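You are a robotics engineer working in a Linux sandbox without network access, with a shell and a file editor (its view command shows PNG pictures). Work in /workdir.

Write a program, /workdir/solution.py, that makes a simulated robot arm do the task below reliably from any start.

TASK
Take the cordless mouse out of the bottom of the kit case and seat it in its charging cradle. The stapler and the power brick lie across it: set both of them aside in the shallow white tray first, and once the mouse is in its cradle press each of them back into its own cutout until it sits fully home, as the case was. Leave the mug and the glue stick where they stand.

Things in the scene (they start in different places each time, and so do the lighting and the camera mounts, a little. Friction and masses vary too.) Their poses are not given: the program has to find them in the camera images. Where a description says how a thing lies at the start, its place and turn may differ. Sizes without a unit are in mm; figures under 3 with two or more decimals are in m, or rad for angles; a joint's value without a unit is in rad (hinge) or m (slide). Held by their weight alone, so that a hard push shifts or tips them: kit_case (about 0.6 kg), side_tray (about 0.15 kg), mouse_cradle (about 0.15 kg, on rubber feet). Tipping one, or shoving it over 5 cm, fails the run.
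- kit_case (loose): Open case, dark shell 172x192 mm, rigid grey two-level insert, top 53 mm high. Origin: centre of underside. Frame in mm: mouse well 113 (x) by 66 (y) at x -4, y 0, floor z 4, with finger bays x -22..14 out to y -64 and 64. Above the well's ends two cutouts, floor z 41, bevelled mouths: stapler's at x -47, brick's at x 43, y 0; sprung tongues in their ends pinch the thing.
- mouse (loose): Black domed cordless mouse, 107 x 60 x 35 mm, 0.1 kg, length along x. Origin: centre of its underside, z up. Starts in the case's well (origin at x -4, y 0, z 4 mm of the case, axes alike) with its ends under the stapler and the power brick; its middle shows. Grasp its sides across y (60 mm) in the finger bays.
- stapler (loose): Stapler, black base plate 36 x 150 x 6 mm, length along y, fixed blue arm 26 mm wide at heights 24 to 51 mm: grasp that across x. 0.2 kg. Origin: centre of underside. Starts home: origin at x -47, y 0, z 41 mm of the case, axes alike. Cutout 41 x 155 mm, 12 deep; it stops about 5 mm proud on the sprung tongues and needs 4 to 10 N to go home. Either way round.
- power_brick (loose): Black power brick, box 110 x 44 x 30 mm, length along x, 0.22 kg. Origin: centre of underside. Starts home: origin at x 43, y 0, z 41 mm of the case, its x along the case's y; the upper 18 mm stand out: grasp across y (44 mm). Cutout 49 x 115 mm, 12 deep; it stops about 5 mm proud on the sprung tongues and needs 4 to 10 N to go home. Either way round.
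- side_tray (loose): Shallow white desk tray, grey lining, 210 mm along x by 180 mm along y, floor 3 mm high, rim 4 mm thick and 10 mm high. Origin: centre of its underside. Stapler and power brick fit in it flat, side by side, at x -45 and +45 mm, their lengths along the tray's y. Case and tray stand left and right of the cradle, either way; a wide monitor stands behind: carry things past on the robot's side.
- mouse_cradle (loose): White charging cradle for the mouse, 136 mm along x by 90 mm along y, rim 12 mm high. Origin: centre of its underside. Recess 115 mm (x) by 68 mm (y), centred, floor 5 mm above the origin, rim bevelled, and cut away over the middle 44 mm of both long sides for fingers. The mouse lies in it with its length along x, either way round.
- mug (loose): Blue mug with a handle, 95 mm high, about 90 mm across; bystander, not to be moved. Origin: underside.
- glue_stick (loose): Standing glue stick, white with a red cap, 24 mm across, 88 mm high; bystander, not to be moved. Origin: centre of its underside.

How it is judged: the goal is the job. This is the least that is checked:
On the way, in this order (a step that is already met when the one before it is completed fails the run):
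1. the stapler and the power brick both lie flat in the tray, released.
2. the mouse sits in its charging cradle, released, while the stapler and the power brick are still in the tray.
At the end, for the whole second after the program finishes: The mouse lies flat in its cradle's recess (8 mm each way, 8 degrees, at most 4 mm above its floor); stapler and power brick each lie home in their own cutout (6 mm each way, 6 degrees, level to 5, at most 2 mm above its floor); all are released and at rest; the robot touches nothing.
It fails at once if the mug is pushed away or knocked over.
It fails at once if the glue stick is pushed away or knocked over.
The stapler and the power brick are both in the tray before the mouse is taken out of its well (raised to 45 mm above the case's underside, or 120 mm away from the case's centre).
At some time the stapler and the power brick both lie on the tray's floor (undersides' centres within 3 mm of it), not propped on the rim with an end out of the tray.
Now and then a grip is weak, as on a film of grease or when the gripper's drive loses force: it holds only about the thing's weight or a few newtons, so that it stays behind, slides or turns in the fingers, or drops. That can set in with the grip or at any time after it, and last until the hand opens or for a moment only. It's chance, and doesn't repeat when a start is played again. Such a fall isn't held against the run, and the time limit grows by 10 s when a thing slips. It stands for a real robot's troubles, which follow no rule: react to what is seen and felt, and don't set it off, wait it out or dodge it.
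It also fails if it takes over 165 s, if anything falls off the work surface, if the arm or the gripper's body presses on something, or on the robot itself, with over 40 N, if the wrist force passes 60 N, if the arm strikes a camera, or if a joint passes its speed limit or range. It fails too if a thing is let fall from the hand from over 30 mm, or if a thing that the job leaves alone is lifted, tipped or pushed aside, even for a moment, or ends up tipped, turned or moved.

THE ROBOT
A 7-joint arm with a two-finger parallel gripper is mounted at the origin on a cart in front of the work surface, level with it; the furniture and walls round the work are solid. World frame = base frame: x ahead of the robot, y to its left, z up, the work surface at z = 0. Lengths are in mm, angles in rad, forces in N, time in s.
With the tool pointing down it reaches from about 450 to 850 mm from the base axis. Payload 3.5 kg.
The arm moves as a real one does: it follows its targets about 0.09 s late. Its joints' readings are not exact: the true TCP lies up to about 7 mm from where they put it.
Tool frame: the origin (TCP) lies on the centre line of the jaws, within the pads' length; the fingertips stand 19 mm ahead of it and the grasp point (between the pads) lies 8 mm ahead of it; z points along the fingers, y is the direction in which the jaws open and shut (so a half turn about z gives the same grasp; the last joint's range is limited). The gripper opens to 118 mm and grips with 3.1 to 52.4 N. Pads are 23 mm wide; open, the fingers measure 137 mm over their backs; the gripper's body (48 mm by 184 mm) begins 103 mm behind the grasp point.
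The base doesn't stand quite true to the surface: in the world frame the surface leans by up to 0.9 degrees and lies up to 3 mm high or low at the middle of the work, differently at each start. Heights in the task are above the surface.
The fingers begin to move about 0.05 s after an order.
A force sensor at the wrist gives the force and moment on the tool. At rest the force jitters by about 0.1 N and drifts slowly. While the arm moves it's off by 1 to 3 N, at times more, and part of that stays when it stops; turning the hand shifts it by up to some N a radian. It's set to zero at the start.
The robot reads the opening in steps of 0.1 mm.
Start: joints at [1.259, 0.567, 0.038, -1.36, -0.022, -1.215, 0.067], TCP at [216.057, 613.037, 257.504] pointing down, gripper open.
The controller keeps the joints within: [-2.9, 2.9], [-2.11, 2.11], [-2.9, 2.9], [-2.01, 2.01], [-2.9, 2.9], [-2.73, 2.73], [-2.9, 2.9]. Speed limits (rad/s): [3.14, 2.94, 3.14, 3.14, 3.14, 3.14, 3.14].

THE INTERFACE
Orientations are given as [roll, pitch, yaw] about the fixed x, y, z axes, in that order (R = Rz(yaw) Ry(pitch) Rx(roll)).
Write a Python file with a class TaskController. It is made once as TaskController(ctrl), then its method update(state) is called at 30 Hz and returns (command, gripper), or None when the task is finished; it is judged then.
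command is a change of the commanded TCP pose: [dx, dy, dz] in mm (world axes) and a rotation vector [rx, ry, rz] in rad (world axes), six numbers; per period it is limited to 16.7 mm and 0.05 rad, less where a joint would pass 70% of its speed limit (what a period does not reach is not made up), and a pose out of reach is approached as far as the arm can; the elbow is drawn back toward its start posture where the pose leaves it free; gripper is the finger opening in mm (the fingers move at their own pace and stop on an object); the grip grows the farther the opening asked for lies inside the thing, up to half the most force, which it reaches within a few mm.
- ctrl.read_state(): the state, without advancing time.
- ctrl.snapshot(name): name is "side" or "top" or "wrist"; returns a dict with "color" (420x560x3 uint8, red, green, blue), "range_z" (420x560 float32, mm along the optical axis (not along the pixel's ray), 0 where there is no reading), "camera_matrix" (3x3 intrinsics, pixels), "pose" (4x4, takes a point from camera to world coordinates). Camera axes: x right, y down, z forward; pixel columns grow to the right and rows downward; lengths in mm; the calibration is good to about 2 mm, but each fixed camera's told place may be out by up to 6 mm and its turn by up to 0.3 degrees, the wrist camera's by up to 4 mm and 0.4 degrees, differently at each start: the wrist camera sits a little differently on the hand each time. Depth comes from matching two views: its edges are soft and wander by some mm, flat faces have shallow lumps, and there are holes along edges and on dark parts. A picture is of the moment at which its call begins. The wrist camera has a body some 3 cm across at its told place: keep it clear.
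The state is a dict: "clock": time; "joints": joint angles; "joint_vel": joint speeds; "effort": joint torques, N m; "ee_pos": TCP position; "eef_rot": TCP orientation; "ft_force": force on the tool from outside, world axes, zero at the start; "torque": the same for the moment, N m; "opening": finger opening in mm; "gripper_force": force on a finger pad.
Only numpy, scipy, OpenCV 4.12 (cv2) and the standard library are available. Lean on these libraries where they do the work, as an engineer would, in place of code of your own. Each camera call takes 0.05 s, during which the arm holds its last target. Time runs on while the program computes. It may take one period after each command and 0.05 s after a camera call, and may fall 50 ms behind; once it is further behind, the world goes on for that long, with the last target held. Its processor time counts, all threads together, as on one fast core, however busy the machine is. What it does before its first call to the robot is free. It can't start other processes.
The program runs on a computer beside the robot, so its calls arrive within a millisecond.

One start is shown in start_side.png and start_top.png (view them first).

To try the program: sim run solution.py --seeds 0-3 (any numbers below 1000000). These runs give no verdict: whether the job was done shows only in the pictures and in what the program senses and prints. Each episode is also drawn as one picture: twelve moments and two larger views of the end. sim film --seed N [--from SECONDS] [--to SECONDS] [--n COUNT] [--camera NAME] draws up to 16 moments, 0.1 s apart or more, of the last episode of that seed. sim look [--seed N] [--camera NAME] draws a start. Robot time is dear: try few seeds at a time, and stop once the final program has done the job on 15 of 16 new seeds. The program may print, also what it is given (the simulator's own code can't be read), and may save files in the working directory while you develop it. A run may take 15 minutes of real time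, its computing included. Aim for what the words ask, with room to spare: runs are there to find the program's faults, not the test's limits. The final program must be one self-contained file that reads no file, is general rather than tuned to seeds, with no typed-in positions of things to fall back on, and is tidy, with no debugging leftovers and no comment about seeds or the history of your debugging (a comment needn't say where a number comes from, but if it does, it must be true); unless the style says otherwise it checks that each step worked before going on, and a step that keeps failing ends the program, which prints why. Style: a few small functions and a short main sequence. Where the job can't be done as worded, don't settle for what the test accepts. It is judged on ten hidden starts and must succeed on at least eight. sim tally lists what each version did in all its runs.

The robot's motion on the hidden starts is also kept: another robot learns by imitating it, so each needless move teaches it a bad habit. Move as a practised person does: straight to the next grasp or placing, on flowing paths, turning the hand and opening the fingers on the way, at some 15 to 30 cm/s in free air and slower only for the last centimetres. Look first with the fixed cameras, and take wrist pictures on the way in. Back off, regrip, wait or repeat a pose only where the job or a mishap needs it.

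View /workdir/start_side.png

View /workdir/start_top.png

```bash
cd /workdir; ls -la; sim --help; nproc; python3 -c "import numpy,scipy,cv2;print(numpy.__version__,scipy.__version__,cv2.__version__)"; python3 -c "import matplotlib"
```

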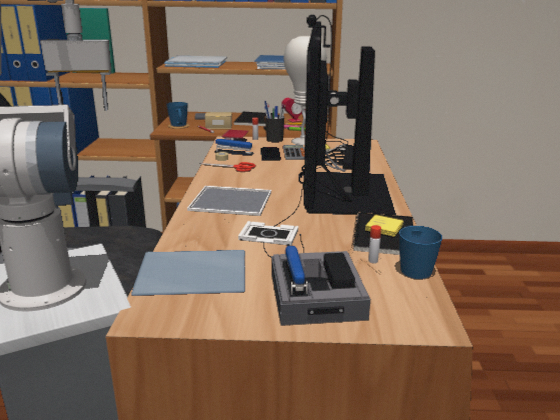

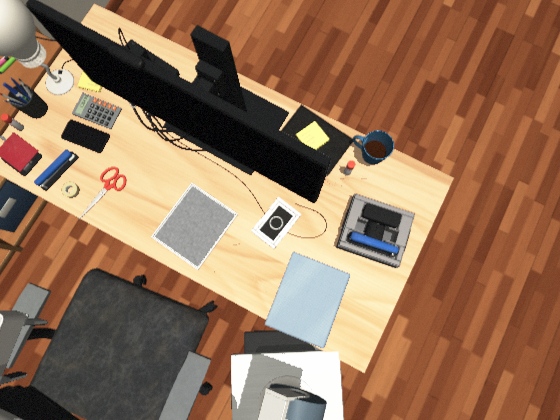

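```text
total 752
drwxr-xr-x  3 agent agent   4096 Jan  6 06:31 .
drwxr-xr-x 23 root  root    4096 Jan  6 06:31 ..
drwxr-xr-x  2 agent agent   4096 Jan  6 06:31 pics
-rw-r--r--  1 agent agent 356592 Jan  1  1970 start_side.png
-rw-r--r--  1 agent agent 394329 Jan  1  1970 start_top.png
usage: sim [-h] {run,look,film,tally} ...

positional arguments:
  {run,look,film,tally}

options:
  -h, --help            show this help message and exit
4
2.3.5 1.16.1 4.12.0
Traceback (most recent call last):
  File "<string>", line 1, in <module>
    import matplotlib
ModuleNotFoundError: No module named 'matplotlib'
```

```bash
cd /workdir; for c in run look film tally; do sim $c --help; done; ls pics; sim look --seed 1; sim look --seed 2 --camera top; sim look --seed 2 --camera wrist
```

```text
usage: sim run [-h] [--seeds SEEDS] [--film] program

positional arguments:
  program

options:
  -h, --help     show this help message and exit
  --seeds SEEDS
  --film
usage: sim look [-h] [--seed SEED] [--camera CAMERA]

options:
  -h, --help       show this help message and exit
  --seed SEED
  --camera CAMERA
usage: sim film [-h] [--seed SEED] [--from START] [--to STOP] [--n N]
                [--camera CAMERA]

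options:
  -h, --help       show this help message and exit
  --seed SEED
  --from START
  --to STOP
  --n N
  --camera CAMERA
usage: sim tally [-h] [program]

positional arguments:
  program

options:
  -h, --help  show this help message and exit
picture: /workdir/pics/look_1.png
picture: /workdir/pics/look_2.png
picture: /workdir/pics/look_3.png
```

View /workdir/pics/look_1.png

View /workdir/pics/look_2.png

View /workdir/pics/look_3.png

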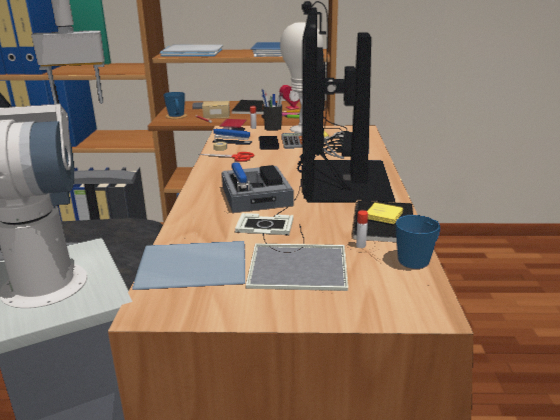

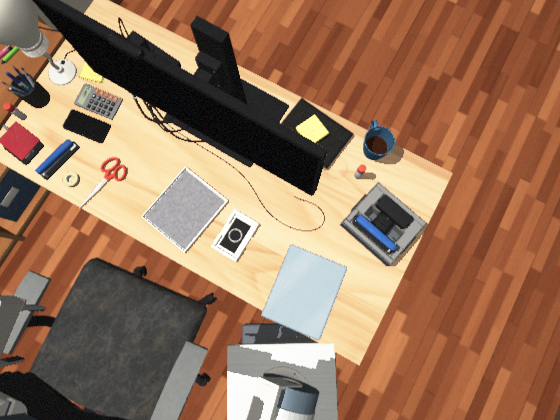

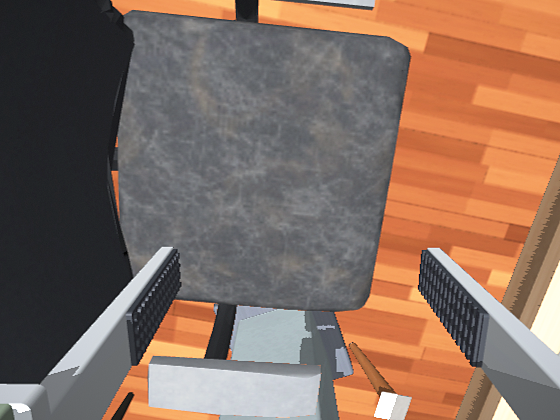

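```bash
cd /workdir; mkdir -p data; cat > probe.py <<'E'
import pickle, glob
class TaskController:
    def __init__(s, ctrl): s.c=ctrl
    def update(s, st):
        d={n:s.c.snapshot(n) for n in ("top","side","wrist")}; d['st']=st
        import time
        f=f"data/start_{time.time_ns()}.pkl"
        pickle.dump(d,open(f,'wb')); print(f)
        return None
E
time sim run probe.py --seeds 0-11; ls data pics
```

```text
seed 0: ran (1.45 s)
  peaks (forces smoothed over 0.04 s; joint_speed as a share of its limit): {'wrist_N': 0.13, 'joint_speed': 0.0}
  printed:
    data/start_1799217157513969265.pkl
seed 1: ran (1.45 s)
  peaks (forces smoothed over 0.04 s; joint_speed as a share of its limit): {'wrist_N': 0.02, 'joint_speed': 0.0}
  printed:
    data/start_1799217157086019349.pkl
seed 2: ran (1.45 s)
  peaks (forces smoothed over 0.04 s; joint_speed as a share of its limit): {'wrist_N': 0.01, 'joint_speed': 0.0}
  printed:
    data/start_1799217156890174001.pkl
seed 3: ran (1.45 s)
  peaks (forces smoothed over 0.04 s; joint_speed as a share of its limit): {'wrist_N': 0.03, 'joint_speed': 0.0}
  printed:
    data/start_1799217157839490361.pkl
seed 4: ran (1.45 s)
  peaks (forces smoothed over 0.04 s; joint_speed as a share of its limit): {'wrist_N': 0.12, 'joint_speed': 0.0}
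  printed:
    data/start_1799217164177732130.pkl
seed 5: ran (1.45 s)
  peaks (forces smoothed over 0.04 s; joint_speed as a share of its limit): {'wrist_N': 0.11, 'joint_speed': 0.0}
  printed:
    data/start_1799217163881583818.pkl
seed 6: ran (1.45 s)
  peaks (forces smoothed over 0.04 s; joint_speed as a share of its limit): {'wrist_N': 0.11, 'joint_speed': 0.0}
  printed:
    data/start_1799217164375745415.pkl
seed 7: ran (1.45 s)
  peaks (forces smoothed over 0.04 s; joint_speed as a share of its limit): {'wrist_N': 0.01, 'joint_speed': 0.0}
  printed:
    data/start_1799217165256685294.pkl
seed 8: ran (1.45 s)
  peaks (forces smoothed over 0.04 s; joint_speed as a share of its limit): {'wrist_N': 0.02, 'joint_speed': 0.0}
  printed:
    data/start_1799217170982899103.pkl
seed 9: ran (1.45 s)
  peaks (forces smoothed over 0.04 s; joint_speed as a share of its limit): {'wrist_N': 0.03, 'joint_speed': 0.0}
  printed:
    data/start_1799217170402246288.pkl
seed 10: ran (1.45 s)
  peaks (forces smoothed over 0.04 s; joint_speed as a share of its limit): {'wrist_N': 0.02, 'joint_speed': 0.0}
  printed:
    data/start_1799217170179034992.pkl
seed 11: ran (1.45 s)
  peaks (forces smoothed over 0.04 s; joint_speed as a share of its limit): {'wrist_N': 0.12, 'joint_speed': 0.0}
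  printed:
    data/start_1799217172056121319.pkl
12 run
data:
start_1799217156890174001.pkl
start_1799217157086019349.pkl
start_1799217157513969265.pkl
start_1799217157839490361.pkl
start_1799217163881583818.pkl
start_1799217164177732130.pkl
start_1799217164375745415.pkl
start_1799217165256685294.pkl
start_1799217170179034992.pkl
start_1799217170402246288.pkl
start_1799217170982899103.pkl
start_1799217172056121319.pkl

pics:
look_1.png
look_2.png
look_3.png

real	0m20.926s
user	0m0.026s
sys	0m0.013s
```

```bash
cd /workdir; cat > v1.py <<'E'
import pickle,glob,numpy as np,cv2
np.set_printoptions(precision=3,suppress=True,linewidth=150)
fs=sorted(glob.glob('data/start_*'))
d=pickle.load(open(fs[0],'rb'))
print(d['st'])
for n in('top','side','wrist'): print(n,d[n]['camera_matrix'],d[n]['pose'],sep='\n')
def ortho(s,z,x0=100,x1=900,y0=-400,y1=700,res=2):
    X,Y=np.meshgrid(np.arange(x1,x0,-res),np.arange(y1,y0,-res),indexing='ij')
    P=np.stack([X,Y,0*X+z],-1).astype(float)
    T=s['pose'];c=(P-T[:3,3])@T[:3,:3];u=c@s['camera_matrix'].T;u=(u[...,:2]/u[...,2:]).astype('f4')
    col=cv2.remap(s['color'],u[...,0],u[...,1],cv2.INTER_LINEAR)
    r=s['range_z'];v,w=np.mgrid[:420,:560];K=s['camera_matrix']
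    p=np.stack([(w-K[0,2])/K[0,0]*r,(v-K[1,2])/K[1,1]*r,r],-1)@T[:3,:3].T+T[:3,3]
    h=np.where(r>0,p[...,2],-50).astype('f4')
    h=cv2.remap(h,u[...,0],u[...,1],cv2.INTER_NEAREST)
    return col[...,::-1],cv2.applyColorMap(np.clip((h+15)*2.4,0,255).astype('u1'),cv2.COLORMAP_TURBO)
o=[ortho(pickle.load(open(f,'rb'))['top'],0) for f in fs]
cv2.imwrite('pics/a.png',np.vstack([np.hstack([o[r*3+c][0] for c in range(3)]) for r in range(4)]))
cv2.imwrite('pics/b.png',np.vstack([np.hstack([o[r*3+c][1] for c in range(3)]) for r in range(2)]))
E
python3 v1.py
```

View /workdir/pics/a.png

View /workdir/pics/b.png

```text
{'clock': 0.0, 'joints': array([ 1.259,  0.567,  0.039, -1.361, -0.022, -1.215,  0.067]), 'joint_vel': array([ 0.002,  0.001,  0.001, -0.002,  0.002,  0.001,  0.   ]), 'effort': array([  0.038, -39.962,  -1.725,  15.103,  -0.556,  -0.038,  -0.001]), 'ee_pos': array([215.895, 612.839, 256.748]), 'eef_rot': array([-3.142,  0.001,  1.232]), 'ft_force': array([0., 0., 0.]), 'torque': array([ 0.001,  0.003, -0.002]), 'gripper_force': 0.0, 'opening': 117.957}
top
[[441.557   0.    283.61 ]
 [  0.    441.557 202.878]
 [  0.      0.      1.   ]]
[[  -0.024   -0.978    0.209  286.955]
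 [  -1.       0.028    0.013  -35.773]
 [  -0.018   -0.209   -0.978 1364.712]
 [   0.       0.       0.       1.   ]]
side
[[529.83    0.    286.868]
 [  0.    529.83  214.345]
 [  0.      0.      1.   ]]
[[    0.878    -0.201     0.435     3.285]
 [   -0.479    -0.33      0.813 -1089.917]
 [   -0.02     -0.922    -0.386   587.102]
 [    0.        0.        0.        1.   ]]
wrist
[[402.359   0.    282.126]
 [  0.    402.359 205.364]
 [  0.      0.      1.   ]]
[[  0.943  -0.32   -0.085 236.263]
 [ -0.331  -0.911  -0.244 688.402]
 [  0.001   0.258  -0.966 423.045]
 [  0.      0.      0.      1.   ]]
```

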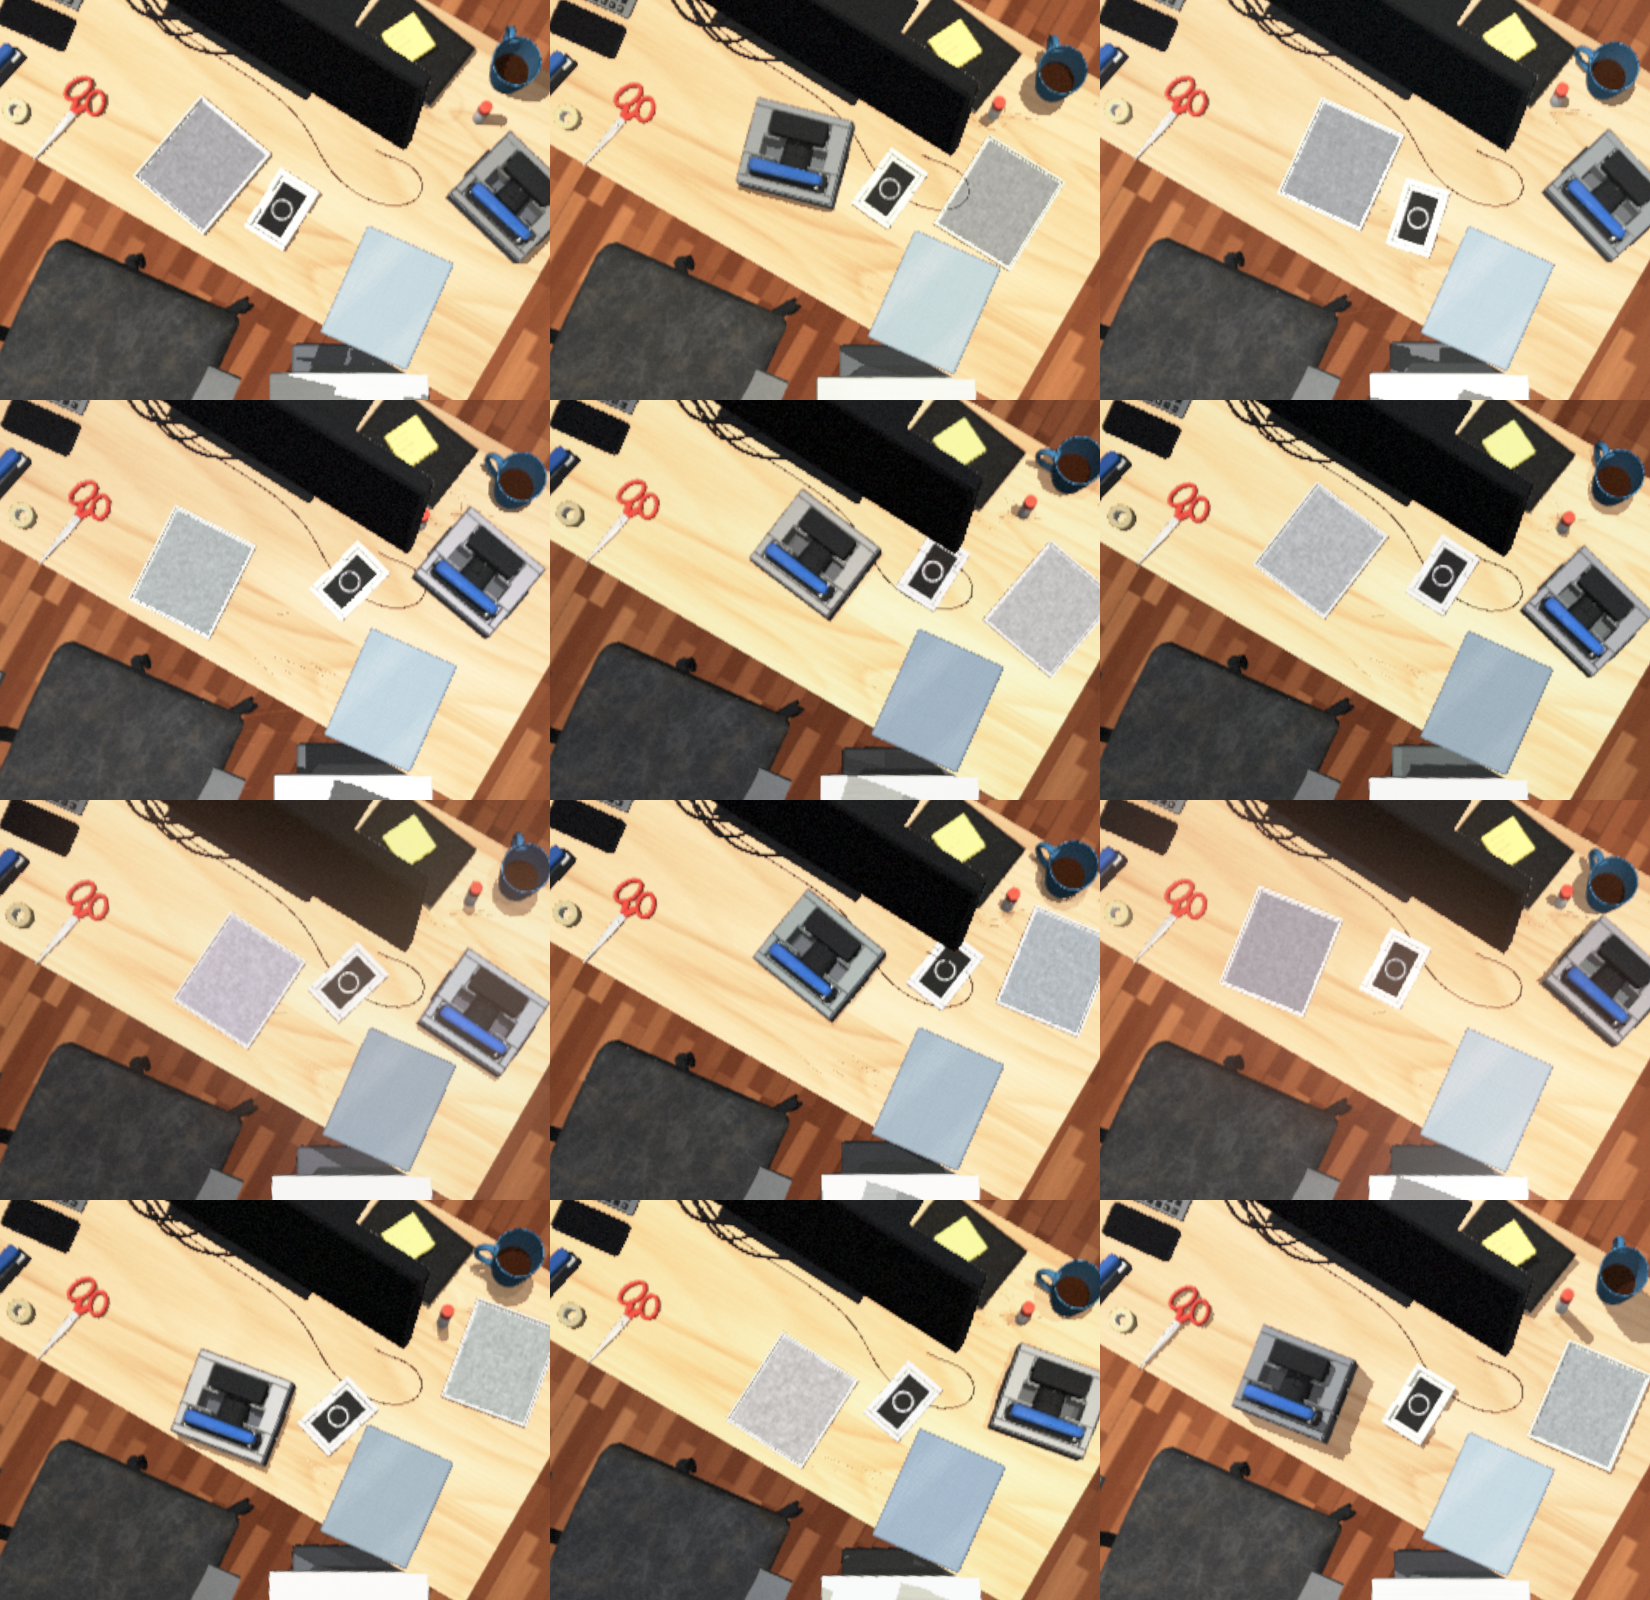

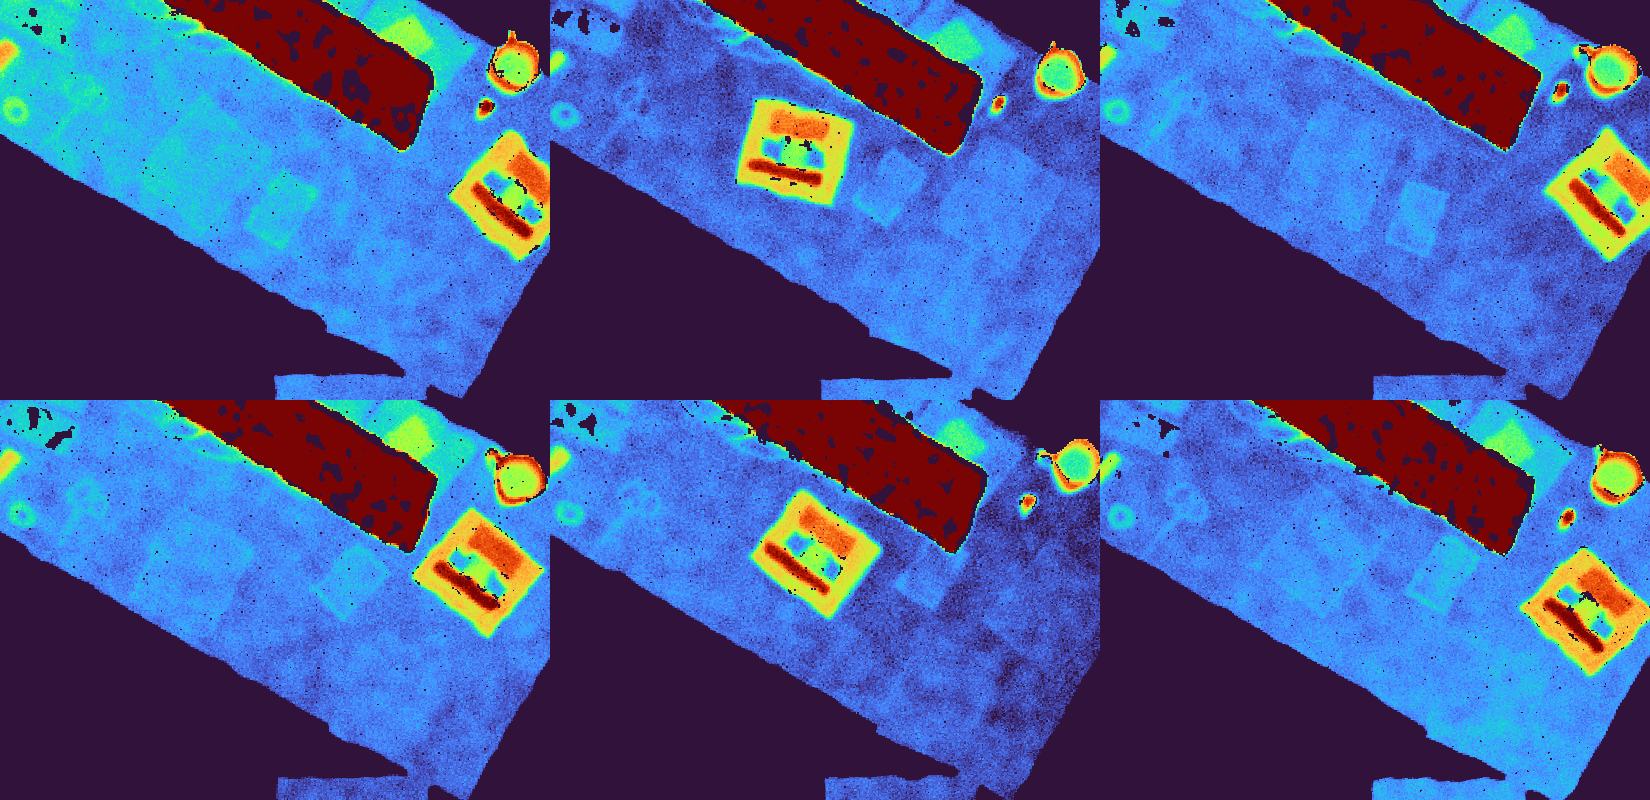

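```bash
cd /workdir; cat > v2.py <<'E'
import pickle,glob,numpy as np,cv2
np.set_printoptions(precision=3,suppress=True,linewidth=150)
fs=sorted(glob.glob('data/start_*'))
def cloud(s):
    r=s['range_z'];v,w=np.mgrid[:420,:560];K=s['camera_matrix'];T=s['pose']
    p=np.stack([(w-K[0,2])/K[0,0]*r,(v-K[1,2])/K[1,1]*r,r],-1)@T[:3,:3].T+T[:3,3]
    return p[r>0],s['color'][r>0]
a=np.radians(-30);R=np.array([[np.cos(a),-np.sin(a)],[np.sin(a),np.cos(a)]])
out=[]
for i in (1,4,7,3):
    d=pickle.load(open(fs[i],'rb'))
    P,C=[np.vstack(x) for x in zip(cloud(d['top']),cloud(d['side']))]
    P[:,:2]=P[:,:2]@R
    k=(P[:,0]>100)&(P[:,0]<900)&(P[:,1]>-400)&(P[:,1]<800)&(P[:,2]>-20)&(P[:,2]<780);P=P[k];C=C[k]
    o=np.argsort(P[:,2]);P=P[o];C=C[o]
    im=np.full((400,600,3),(80,160,80),'u1')
    for dx in(0,1):
      for dy in (0,1): im[np.clip(((900-P[:,0])/2).astype(int)+dx,0,399),np.clip(((800-P[:,1])/2).astype(int)+dy,0,599)]=C[:,::-1]
    im2=np.full((400,400,3),(80,160,80),'u1')
    k=P[:,1]<600
    im2[((780-P[k,2])/2).astype(int),((P[k,0]-100)/2).astype(int)]=C[k,::-1]
    for x in range(0,400,50): im[x,:20]=255; im2[:20,x]=255; im2[x+40,:20]=255
    out.append(np.hstack([im,im2]))
    m=P[(P[:,2]>150)&(P[:,0]>400)&(P[:,1]<500)]
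    print(np.percentile(m,[0.5,2,50,98,99.5],axis=0).T)
cv2.imwrite('pics/a.png',np.vstack(out))
E
python3 v2.py
```

View /workdir/pics/a.png

```text
[[537.916 539.16  549.742 595.291 600.87 ]
 [189.201 191.167 320.453 491.022 498.177]
 [152.794 161.033 367.475 470.335 471.781]]
[[543.48  544.94  554.1   589.612 594.315]
 [182.475 184.259 310.466 491.17  497.762]
 [153.613 163.514 370.257 471.83  478.078]]
[[539.866 542.196 550.951 585.601 596.903]
 [189.047 191.331 312.116 489.534 497.661]
 [153.349 161.333 362.601 475.469 477.362]]
[[539.072 540.024 549.164 588.515 594.843]
 [189.012 191.198 314.673 491.701 498.151]
 [153.198 162.876 378.168 477.309 478.655]]
```

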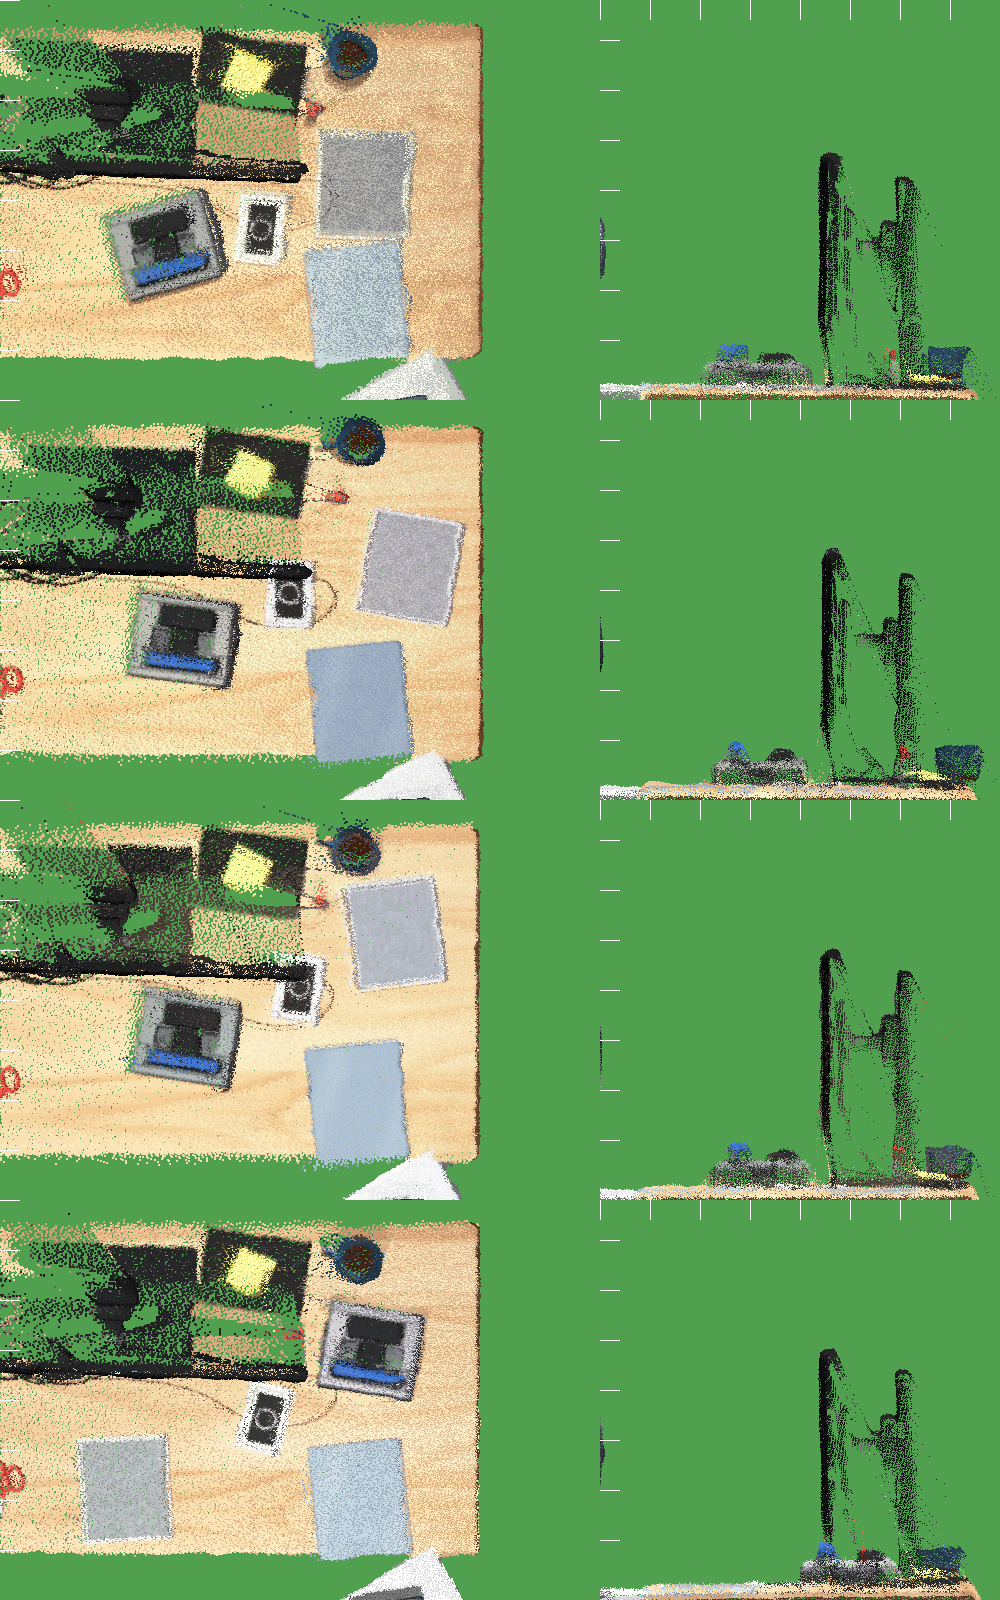

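```bash
cd /workdir; cat > v3.py <<'E'
import pickle,glob,numpy as np,cv2
fs=sorted(glob.glob('data/start_*'))
o=[]
for i in (4,7,6):
    d=pickle.load(open(fs[i],'rb'))
    a=cv2.resize(d['top']['color'][110:310,140:440,::-1],None,fx=3,fy=3,interpolation=cv2.INTER_CUBIC)
    b=cv2.resize(d['side']['color'][130:330,170:420,::-1],None,fx=3,fy=3,interpolation=cv2.INTER_CUBIC)
    o.append(np.hstack([a,b]))
cv2.imwrite('pics/a.png',np.vstack(o))
E
python3 v3.py
```

View /workdir/pics/a.png

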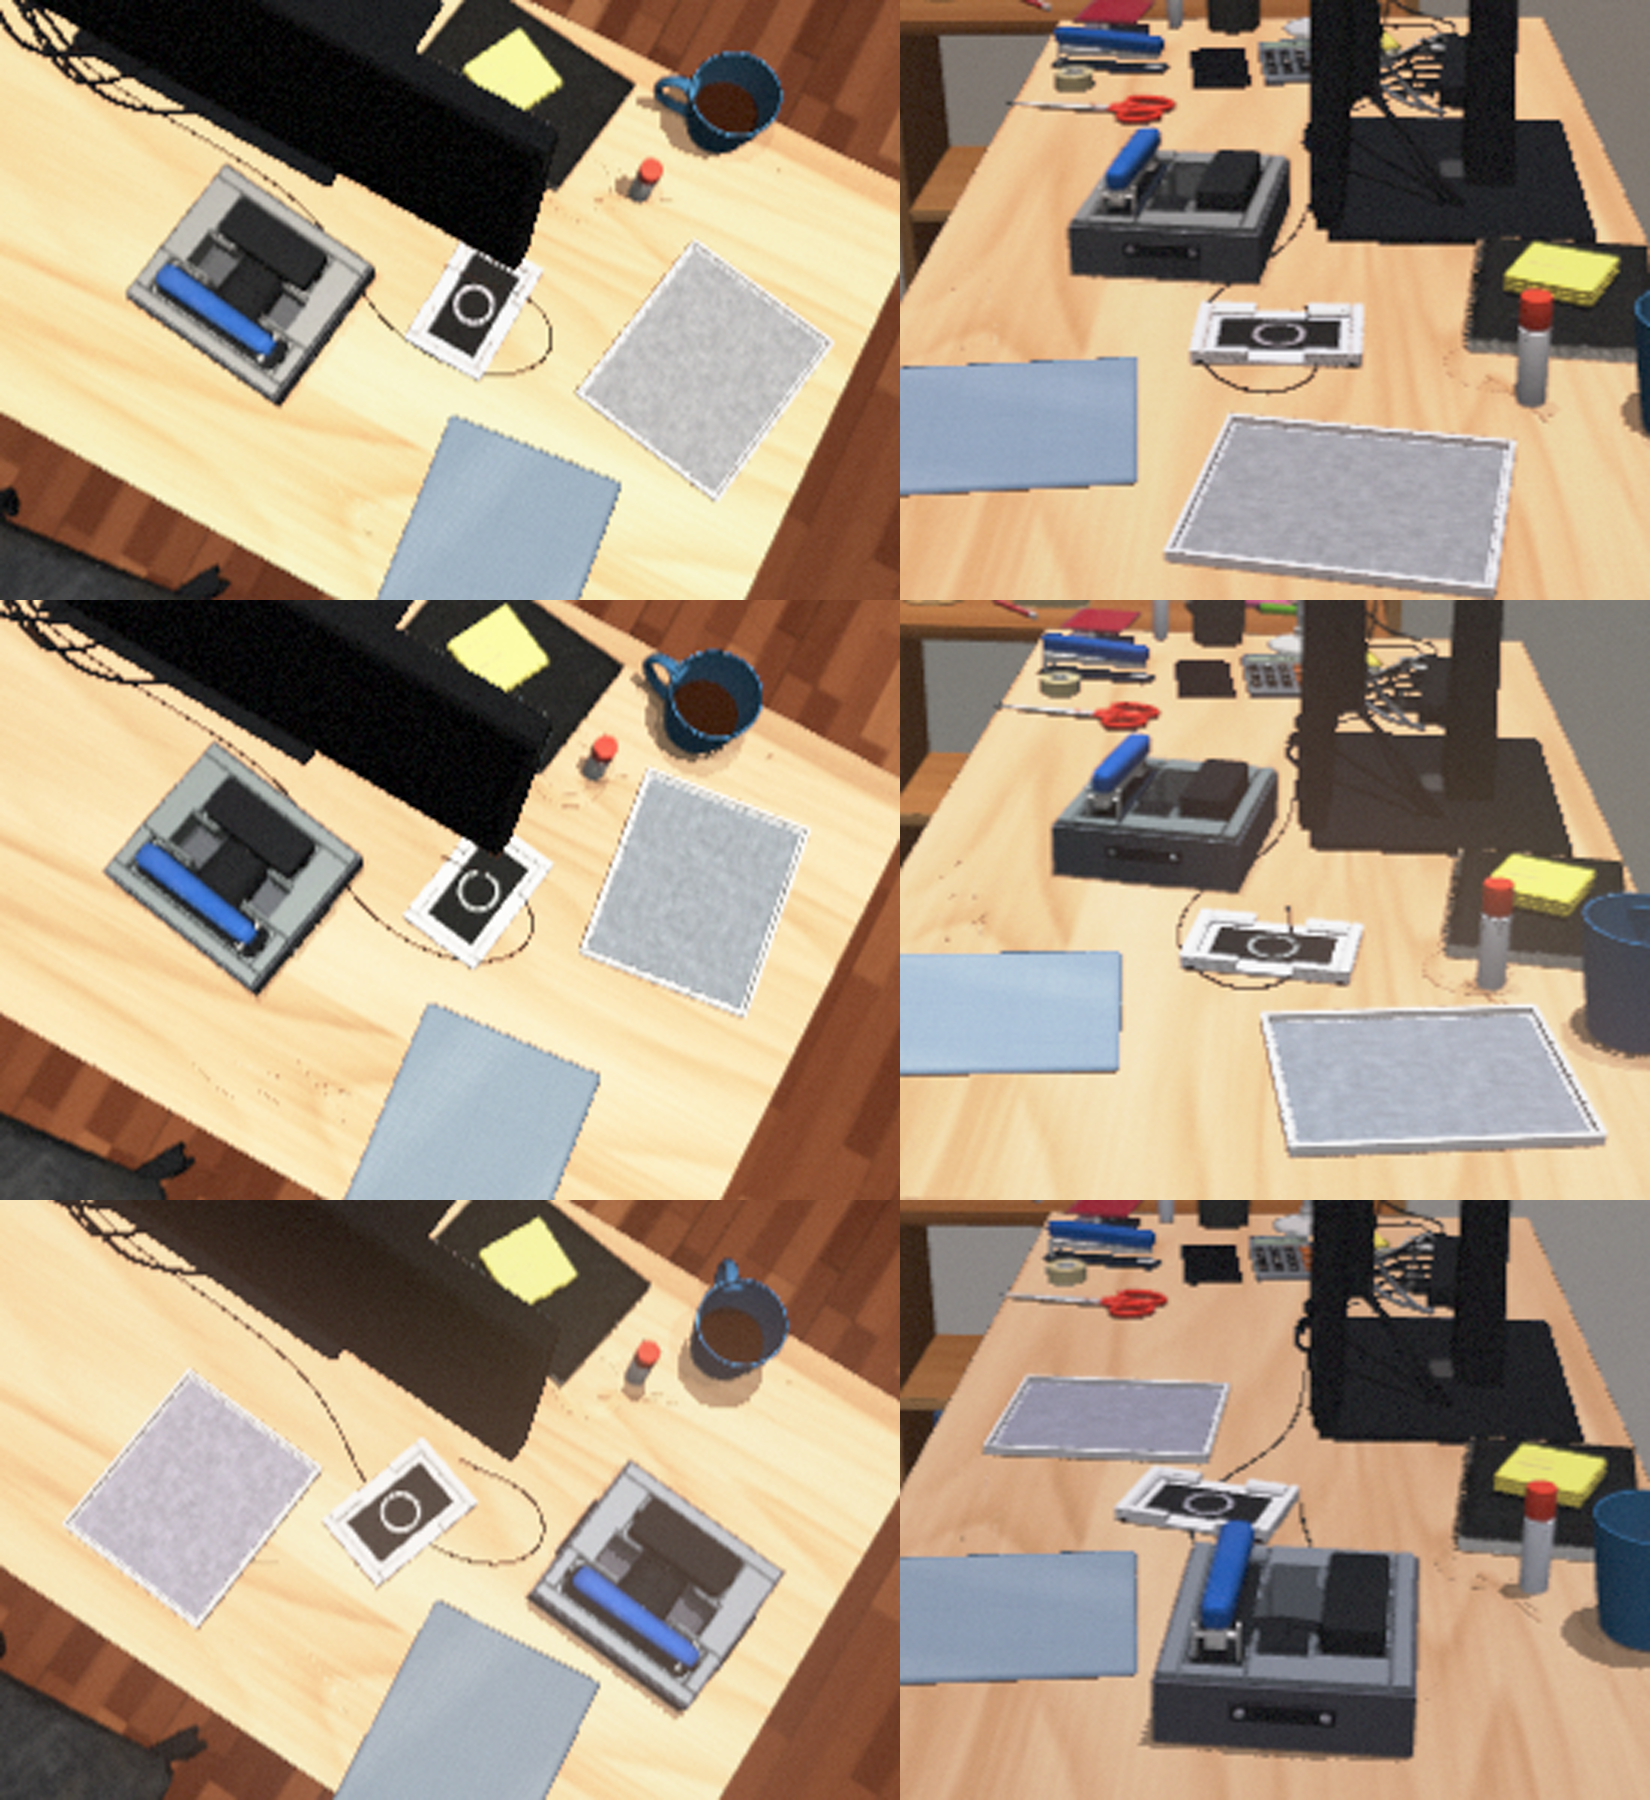

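```bash
cd /workdir; cat > co.py <<'E'
import numpy as np, cv2
from scipy.spatial.transform import Rotation as Rot
cv2.setNumThreads(1)
def rot2(a): return np.array([[np.cos(a),-np.sin(a)],[np.sin(a),np.cos(a)]])
def cloud(s,step=1):
    r=s['range_z'][::step,::step];v,u=np.mgrid[:420:step,:560:step];K=s['camera_matrix'];T=s['pose']
    p=np.stack([(u-K[0,2])/K[0,0]*r,(v-K[1,2])/K[1,1]*r,r],-1)@T[:3,:3].T+T[:3,3]
    return p[r>0],s['color'][::step,::step][r>0]
def project(s,P):
    T=s['pose'];u=((P-T[:3,3])@T[:3,:3])@s['camera_matrix'].T
    return (u[...,:2]/u[...,2:]).astype('f4')
def fit_plane(P):
    A=np.c_[P[:,:2],np.ones(len(P))];c=np.zeros(3)
    for tol in (20,8,5,4):
        k=abs(P[:,2]-A@c)<tol;c=np.linalg.lstsq(A[k],P[k,2],rcond=None)[0]
    return c
RES=4
def match(chs,tpl,angles):
    best=(-9,)
    for a in angles:
        M=cv2.getRotationMatrix2D(((tpl[0].shape[0]-1)/2,)*2,np.degrees(a),1)
        sc=sum(cv2.matchTemplate(c,cv2.warpAffine(t,M,t.shape,borderMode=cv2.BORDER_REPLICATE),cv2.TM_CCOEFF_NORMED) for c,t in zip(chs,tpl))/len(chs)
        _,m,_,l=cv2.minMaxLoc(sc)
        if m>best[0]: best=(m,l[1]+(tpl[0].shape[0]-1)/2,l[0]+(tpl[0].shape[0]-1)/2,a)
    return best
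def template(rects,bg,half):
    n=half//RES*2+1; g=(np.arange(n*4)+.5)/4*RES-n*RES/2;X,Y=np.meshgrid(g,g,indexing='ij');t=np.full(X.shape,bg,'f4')
    for cx,lx,ly,v in rects: t[(abs(X-cx)<lx/2)&(abs(Y)<ly/2)]=v
    return cv2.resize(t,(n,n),interpolation=cv2.INTER_AREA)
def coarse(s):
    P,C=cloud(s)
    k=(np.hypot(P[:,0],P[:,1])<900)&(P[:,0]>150);P=P[k]
    pl=fit_plane(P[::7])
    X,Y=np.mgrid[100:952:RES,-700:752:RES].astype(float)
    u=project(s,np.stack([X,Y,pl[0]*X+pl[1]*Y+pl[2]+6],-1))
    col=cv2.remap(cv2.GaussianBlur(s['color'],(0,0),.5),u[...,0],u[...,1],cv2.INTER_LINEAR).astype('f4')
    warm=np.clip((col[...,0]-col[...,2])/(col[...,0]+col[...,2]+60),0.02,.1); blue=col[...,2].copy()
    h=P[:,2]-P[:,:2]@pl[:2]-pl[2];k=(h<130)&(h>-20)
    H=np.zeros(X.shape,'f4');ij=np.round((P[k,:2]-[100,-700])/RES).astype(int);kk=((ij>=0)&(ij<H.shape)).all(1)
    np.maximum.at(H,tuple(ij[kk].T),h[k][kk])
    ang=np.radians(np.arange(-90,90,6))
    r={}
    r['tray']=match([warm,blue],[template([(0,210,180,0)],1,140),template([(0,210,180,1),(0,200,170,.65)],.65,140)],ang)
    r['cradle']=match([warm,blue],[template([(0,136,90,0)],1,84),template([(0,136,90,1),(0,92,52,.2)],.65,84)],ang)
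    r['case']=match([H],[template([(0,172,192,53),(-4,36,128,25),(-47,26,140,92),(43,44,110,71)],0,132)],np.radians(np.arange(-180,180,6)))
    return {k:(round(v[0],2),100+v[1]*RES,-700+v[2]*RES,v[3]) for k,v in r.items()},pl
if __name__=='__main__':
    import pickle,glob,time
    for f in sorted(glob.glob('data/start_*')):
        d=pickle.load(open(f,'rb'));t=time.process_time();r,pl=coarse(d['top'])
        print(' | '.join(f"{k} {v[0]:.2f} uv={np.round(np.array(v[1:3])@rot2(np.radians(-30)))} {np.degrees(v[3])+30:.0f}" for k,v in r.items()),np.round(pl,3),round(time.process_time()-t,2))
E
python3 co.py
```

```text
tray 0.62 uv=[344. 540.] -12 | cradle 0.88 uv=[348. 358.] 0 | case 0.90 uv=[591. -24.] -12 [0.004 0.014 3.288] 0.26
tray 0.53 uv=[530.  75.] 0 | cradle 0.92 uv=[444. 279.] -6 | case 0.85 uv=[407. 471.] 12 [-1.400e-02  2.000e-03  6.182e+00] 0.25
tray 0.70 uv=[385. 477.] 6 | cradle 0.89 uv=[370. 287.] 12 | case 0.91 uv=[592. -18.] -18 [-0.001  0.01  -0.519] 0.24
tray 0.63 uv=[324. 552.] 6 | cradle 0.90 uv=[464. 268.] -12 | case 0.87 uv=[599.  59.] -12 [ 1.300e-02  1.000e-03 -3.726e+00] 0.23
tray 0.59 uv=[571. -21.] -12 | cradle 0.69 uv=[514. 223.] 0 | case 0.86 uv=[424. 434.] -6 [-1.000e-03  1.200e-02 -3.127e+00] 0.24
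tray 0.63 uv=[390. 525.] -6 | cradle 0.87 uv=[467. 288.] 0 | case 0.92 uv=[544.   9.] -12 [-1.3000e-02 -2.0000e-03  1.0476e+01] 0.22
tray 0.60 uv=[358. 461.] -6 | cradle 0.77 uv=[459. 269.] -18 | case 0.93 uv=[537.  14.] -6 [-8.0000e-03 -1.0000e-03  1.5539e+01] 0.33
tray 0.66 uv=[643.   6.] 6 | cradle 0.72 uv=[529. 204.] -6 | case 0.86 uv=[424. 425.] -12 [ 0.013  0.011 -9.527] 0.22
tray 0.76 uv=[348. 589.] 6 | cradle 0.78 uv=[431. 374.] 0 | case 0.90 uv=[615.  -1.] -12 [-1.0000e-02  1.1000e-02  1.0442e+01] 0.25
tray 0.62 uv=[651.  25.] 12 | cradle 0.82 uv=[393. 255.] -18 | case 0.91 uv=[305. 439.] 6 [-0.007 -0.007  2.068] 0.22
tray 0.60 uv=[325. 437.] 0 | cradle 0.86 uv=[432. 245.] -12 | case 0.92 uv=[572.  -7.] 12 [-6.000e-03 -1.000e-03  6.866e+00] 0.21
tray 0.66 uv=[564.   7.] 6 | cradle 0.91 uv=[394. 301.] 0 | case 0.90 uv=[305. 527.] 6 [ 2.000e-03 -7.000e-03 -3.724e+00] 0.22
```

```bash
cd /workdir; cat > probe2_body.py <<'E'

import pickle,time
def down(yaw,tilt=0): return Rot.from_euler('xyz',[np.pi,tilt,yaw])
class TaskController:
    def __init__(s,c): s.c=c; s.g=s.run(); s.log=[]; s.shots=[]; s.grip=118
    def update(s,st):
        s.st=st; s.log.append((st,getattr(s,'p',None)))
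        try: return next(s.g),s.grip
        except StopIteration:
            f=f"data/survey_{time.time_ns()}.pkl"; pickle.dump((s.log,s.shots,s.r),open(f,'wb')); print(f); return None
    def move(s,p,R,v=200):
        p0,R0=s.p.copy(),s.R; w=(R*R0.inv()).as_rotvec(); n=int(30*1.5*max(np.linalg.norm(p-p0)/v,np.linalg.norm(w)/.9))+3
        for i in range(1,n+1):
            t=i/n;t=t*t*(3-2*t);q=p0+t*(p-p0);Q=Rot.from_rotvec(w*t)*R0
            d=np.r_[q-s.p,(Q*s.R.inv()).as_rotvec()];s.p,s.R=q,Q
            yield d
        for i in range(9): yield np.zeros(6)
    def shot(s,n,cams=('wrist',)):
        d={c:s.c.snapshot(c) for c in cams};d['st']=s.st;d['name']=n;s.shots.append(d)
        print(n,s.st['ee_pos'].round(1),s.p.round(1),s.st['joints'].round(2),s.st['ft_force'].round(1))
    def run(s):
        s.p=s.st['ee_pos'].copy();s.R=Rot.from_euler('xyz',s.st['eef_rot'])
        s.shot('start',('top','side','wrist'))
        s.r,pl=coarse(s.shots[0]['top']);r=s.r
        def at(n,x,y,z): return np.r_[np.array(r[n][1:3])+rot2(r[n][3])@[x,y],z]
        a=r['case'][3]
        yield from s.move(at('case',-47,0,220),down(a+np.pi/2)); s.shot('case220',('wrist','side','top'))
        yield from s.move(at('case',-47,0,160),down(a+np.pi/2)); s.shot('case160')
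        yield from s.move(at('case',-47,0,118),down(a+np.pi/2)); s.shot('case118',('wrist','side','top'))
        s.grip=60
        yield from s.move(at('case',-47,0,160),down(a+np.pi/2)); s.shot('case160b')
        yield from s.move(at('cradle',-110,0,160),down(a+np.pi/2)); s.shot('cradle160')
        yield from s.move(at('cradle',-110,0,130),down(r['cradle'][3],-.3)); s.shot('cradle130',('wrist','side','top'))
        yield from s.move(at('cradle',-110,-200,160),down(r['cradle'][3]+1)); 
        yield from s.move(at('tray',-45,0,160),down(r['tray'][3]+np.pi/2)); s.shot('tray160',('wrist','side','top'))
        s.grip=0
        yield from s.move(at('tray',-45,0,80),down(r['tray'][3]+np.pi/2)); s.shot('tray80',('wrist','side','top'))
E
sed '/^if __name__/,$d' co.py | cat - probe2_body.py > probe2.py; sim run probe2.py --seeds 7
```

```text
seed 7: ran (19.17 s, 0.18 s of it while the program computed)
  peaks (forces smoothed over 0.04 s; joint_speed as a share of its limit): {'wrist_N': 1.31, 'joint_speed': 0.45}
  printed:
    start [215.9 612.8 256.7] [215.9 612.8 256.7] [ 1.26  0.57  0.04 -1.36 -0.02 -1.22  0.07] [0. 0. 0.]
    case220 [545.7 188.3 220.3] [545.1 187.4 220. ] [ 0.46  0.5  -0.11 -1.6   0.06 -1.05 -0.5 ] [-0.2  0.4  0.2]
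    case160 [545.3 187.6 160.4] [545.1 187.4 160. ] [ 0.44  0.56 -0.08 -1.67  0.06 -0.91 -0.5 ] [ 0.  -0.2  0.5]
    case118 [545.  187.7 117.6] [545.1 187.4 118. ] [ 0.44  0.61 -0.07 -1.71  0.06 -0.82 -0.5 ] [-0.1 -0.2  0.8]
    case160b [544.8 187.6 161.4] [545.1 187.4 160. ] [ 0.43  0.55 -0.06 -1.68  0.04 -0.91 -0.49] [0.3 0.3 0. ]
    cradle160 [471.2 -23.3 160.8] [471.  -23.3 160. ] [ 0.12  0.41 -0.14 -1.94  0.08 -0.79 -0.9 ] [-0.1 -0.4 -0.2]
    cradle130 [471.7 -23.5 131.2] [471.  -23.3 130. ] [ 0.78  0.74 -0.95 -2.    0.84 -0.54 -0.03] [-0.1 -0.6  0.2]
    tray160 [ 521.  -297.7  161. ] [ 518.9 -297.7  160. ] [-0.19  0.71 -0.46 -1.52  0.35 -1.   -1.9 ] [0.5 0.1 0.5]
    tray80 [ 518.2 -297.3   78.3] [ 518.9 -297.7   80. ] [-0.28  0.76 -0.3  -1.61  0.29 -0.82 -1.85] [ 0.1 -0.2 -0.5]
    data/survey_1799217362297523646.pkl
seed 7 drawn, picture: /workdir/pics/film_13_7.png
1 run
```

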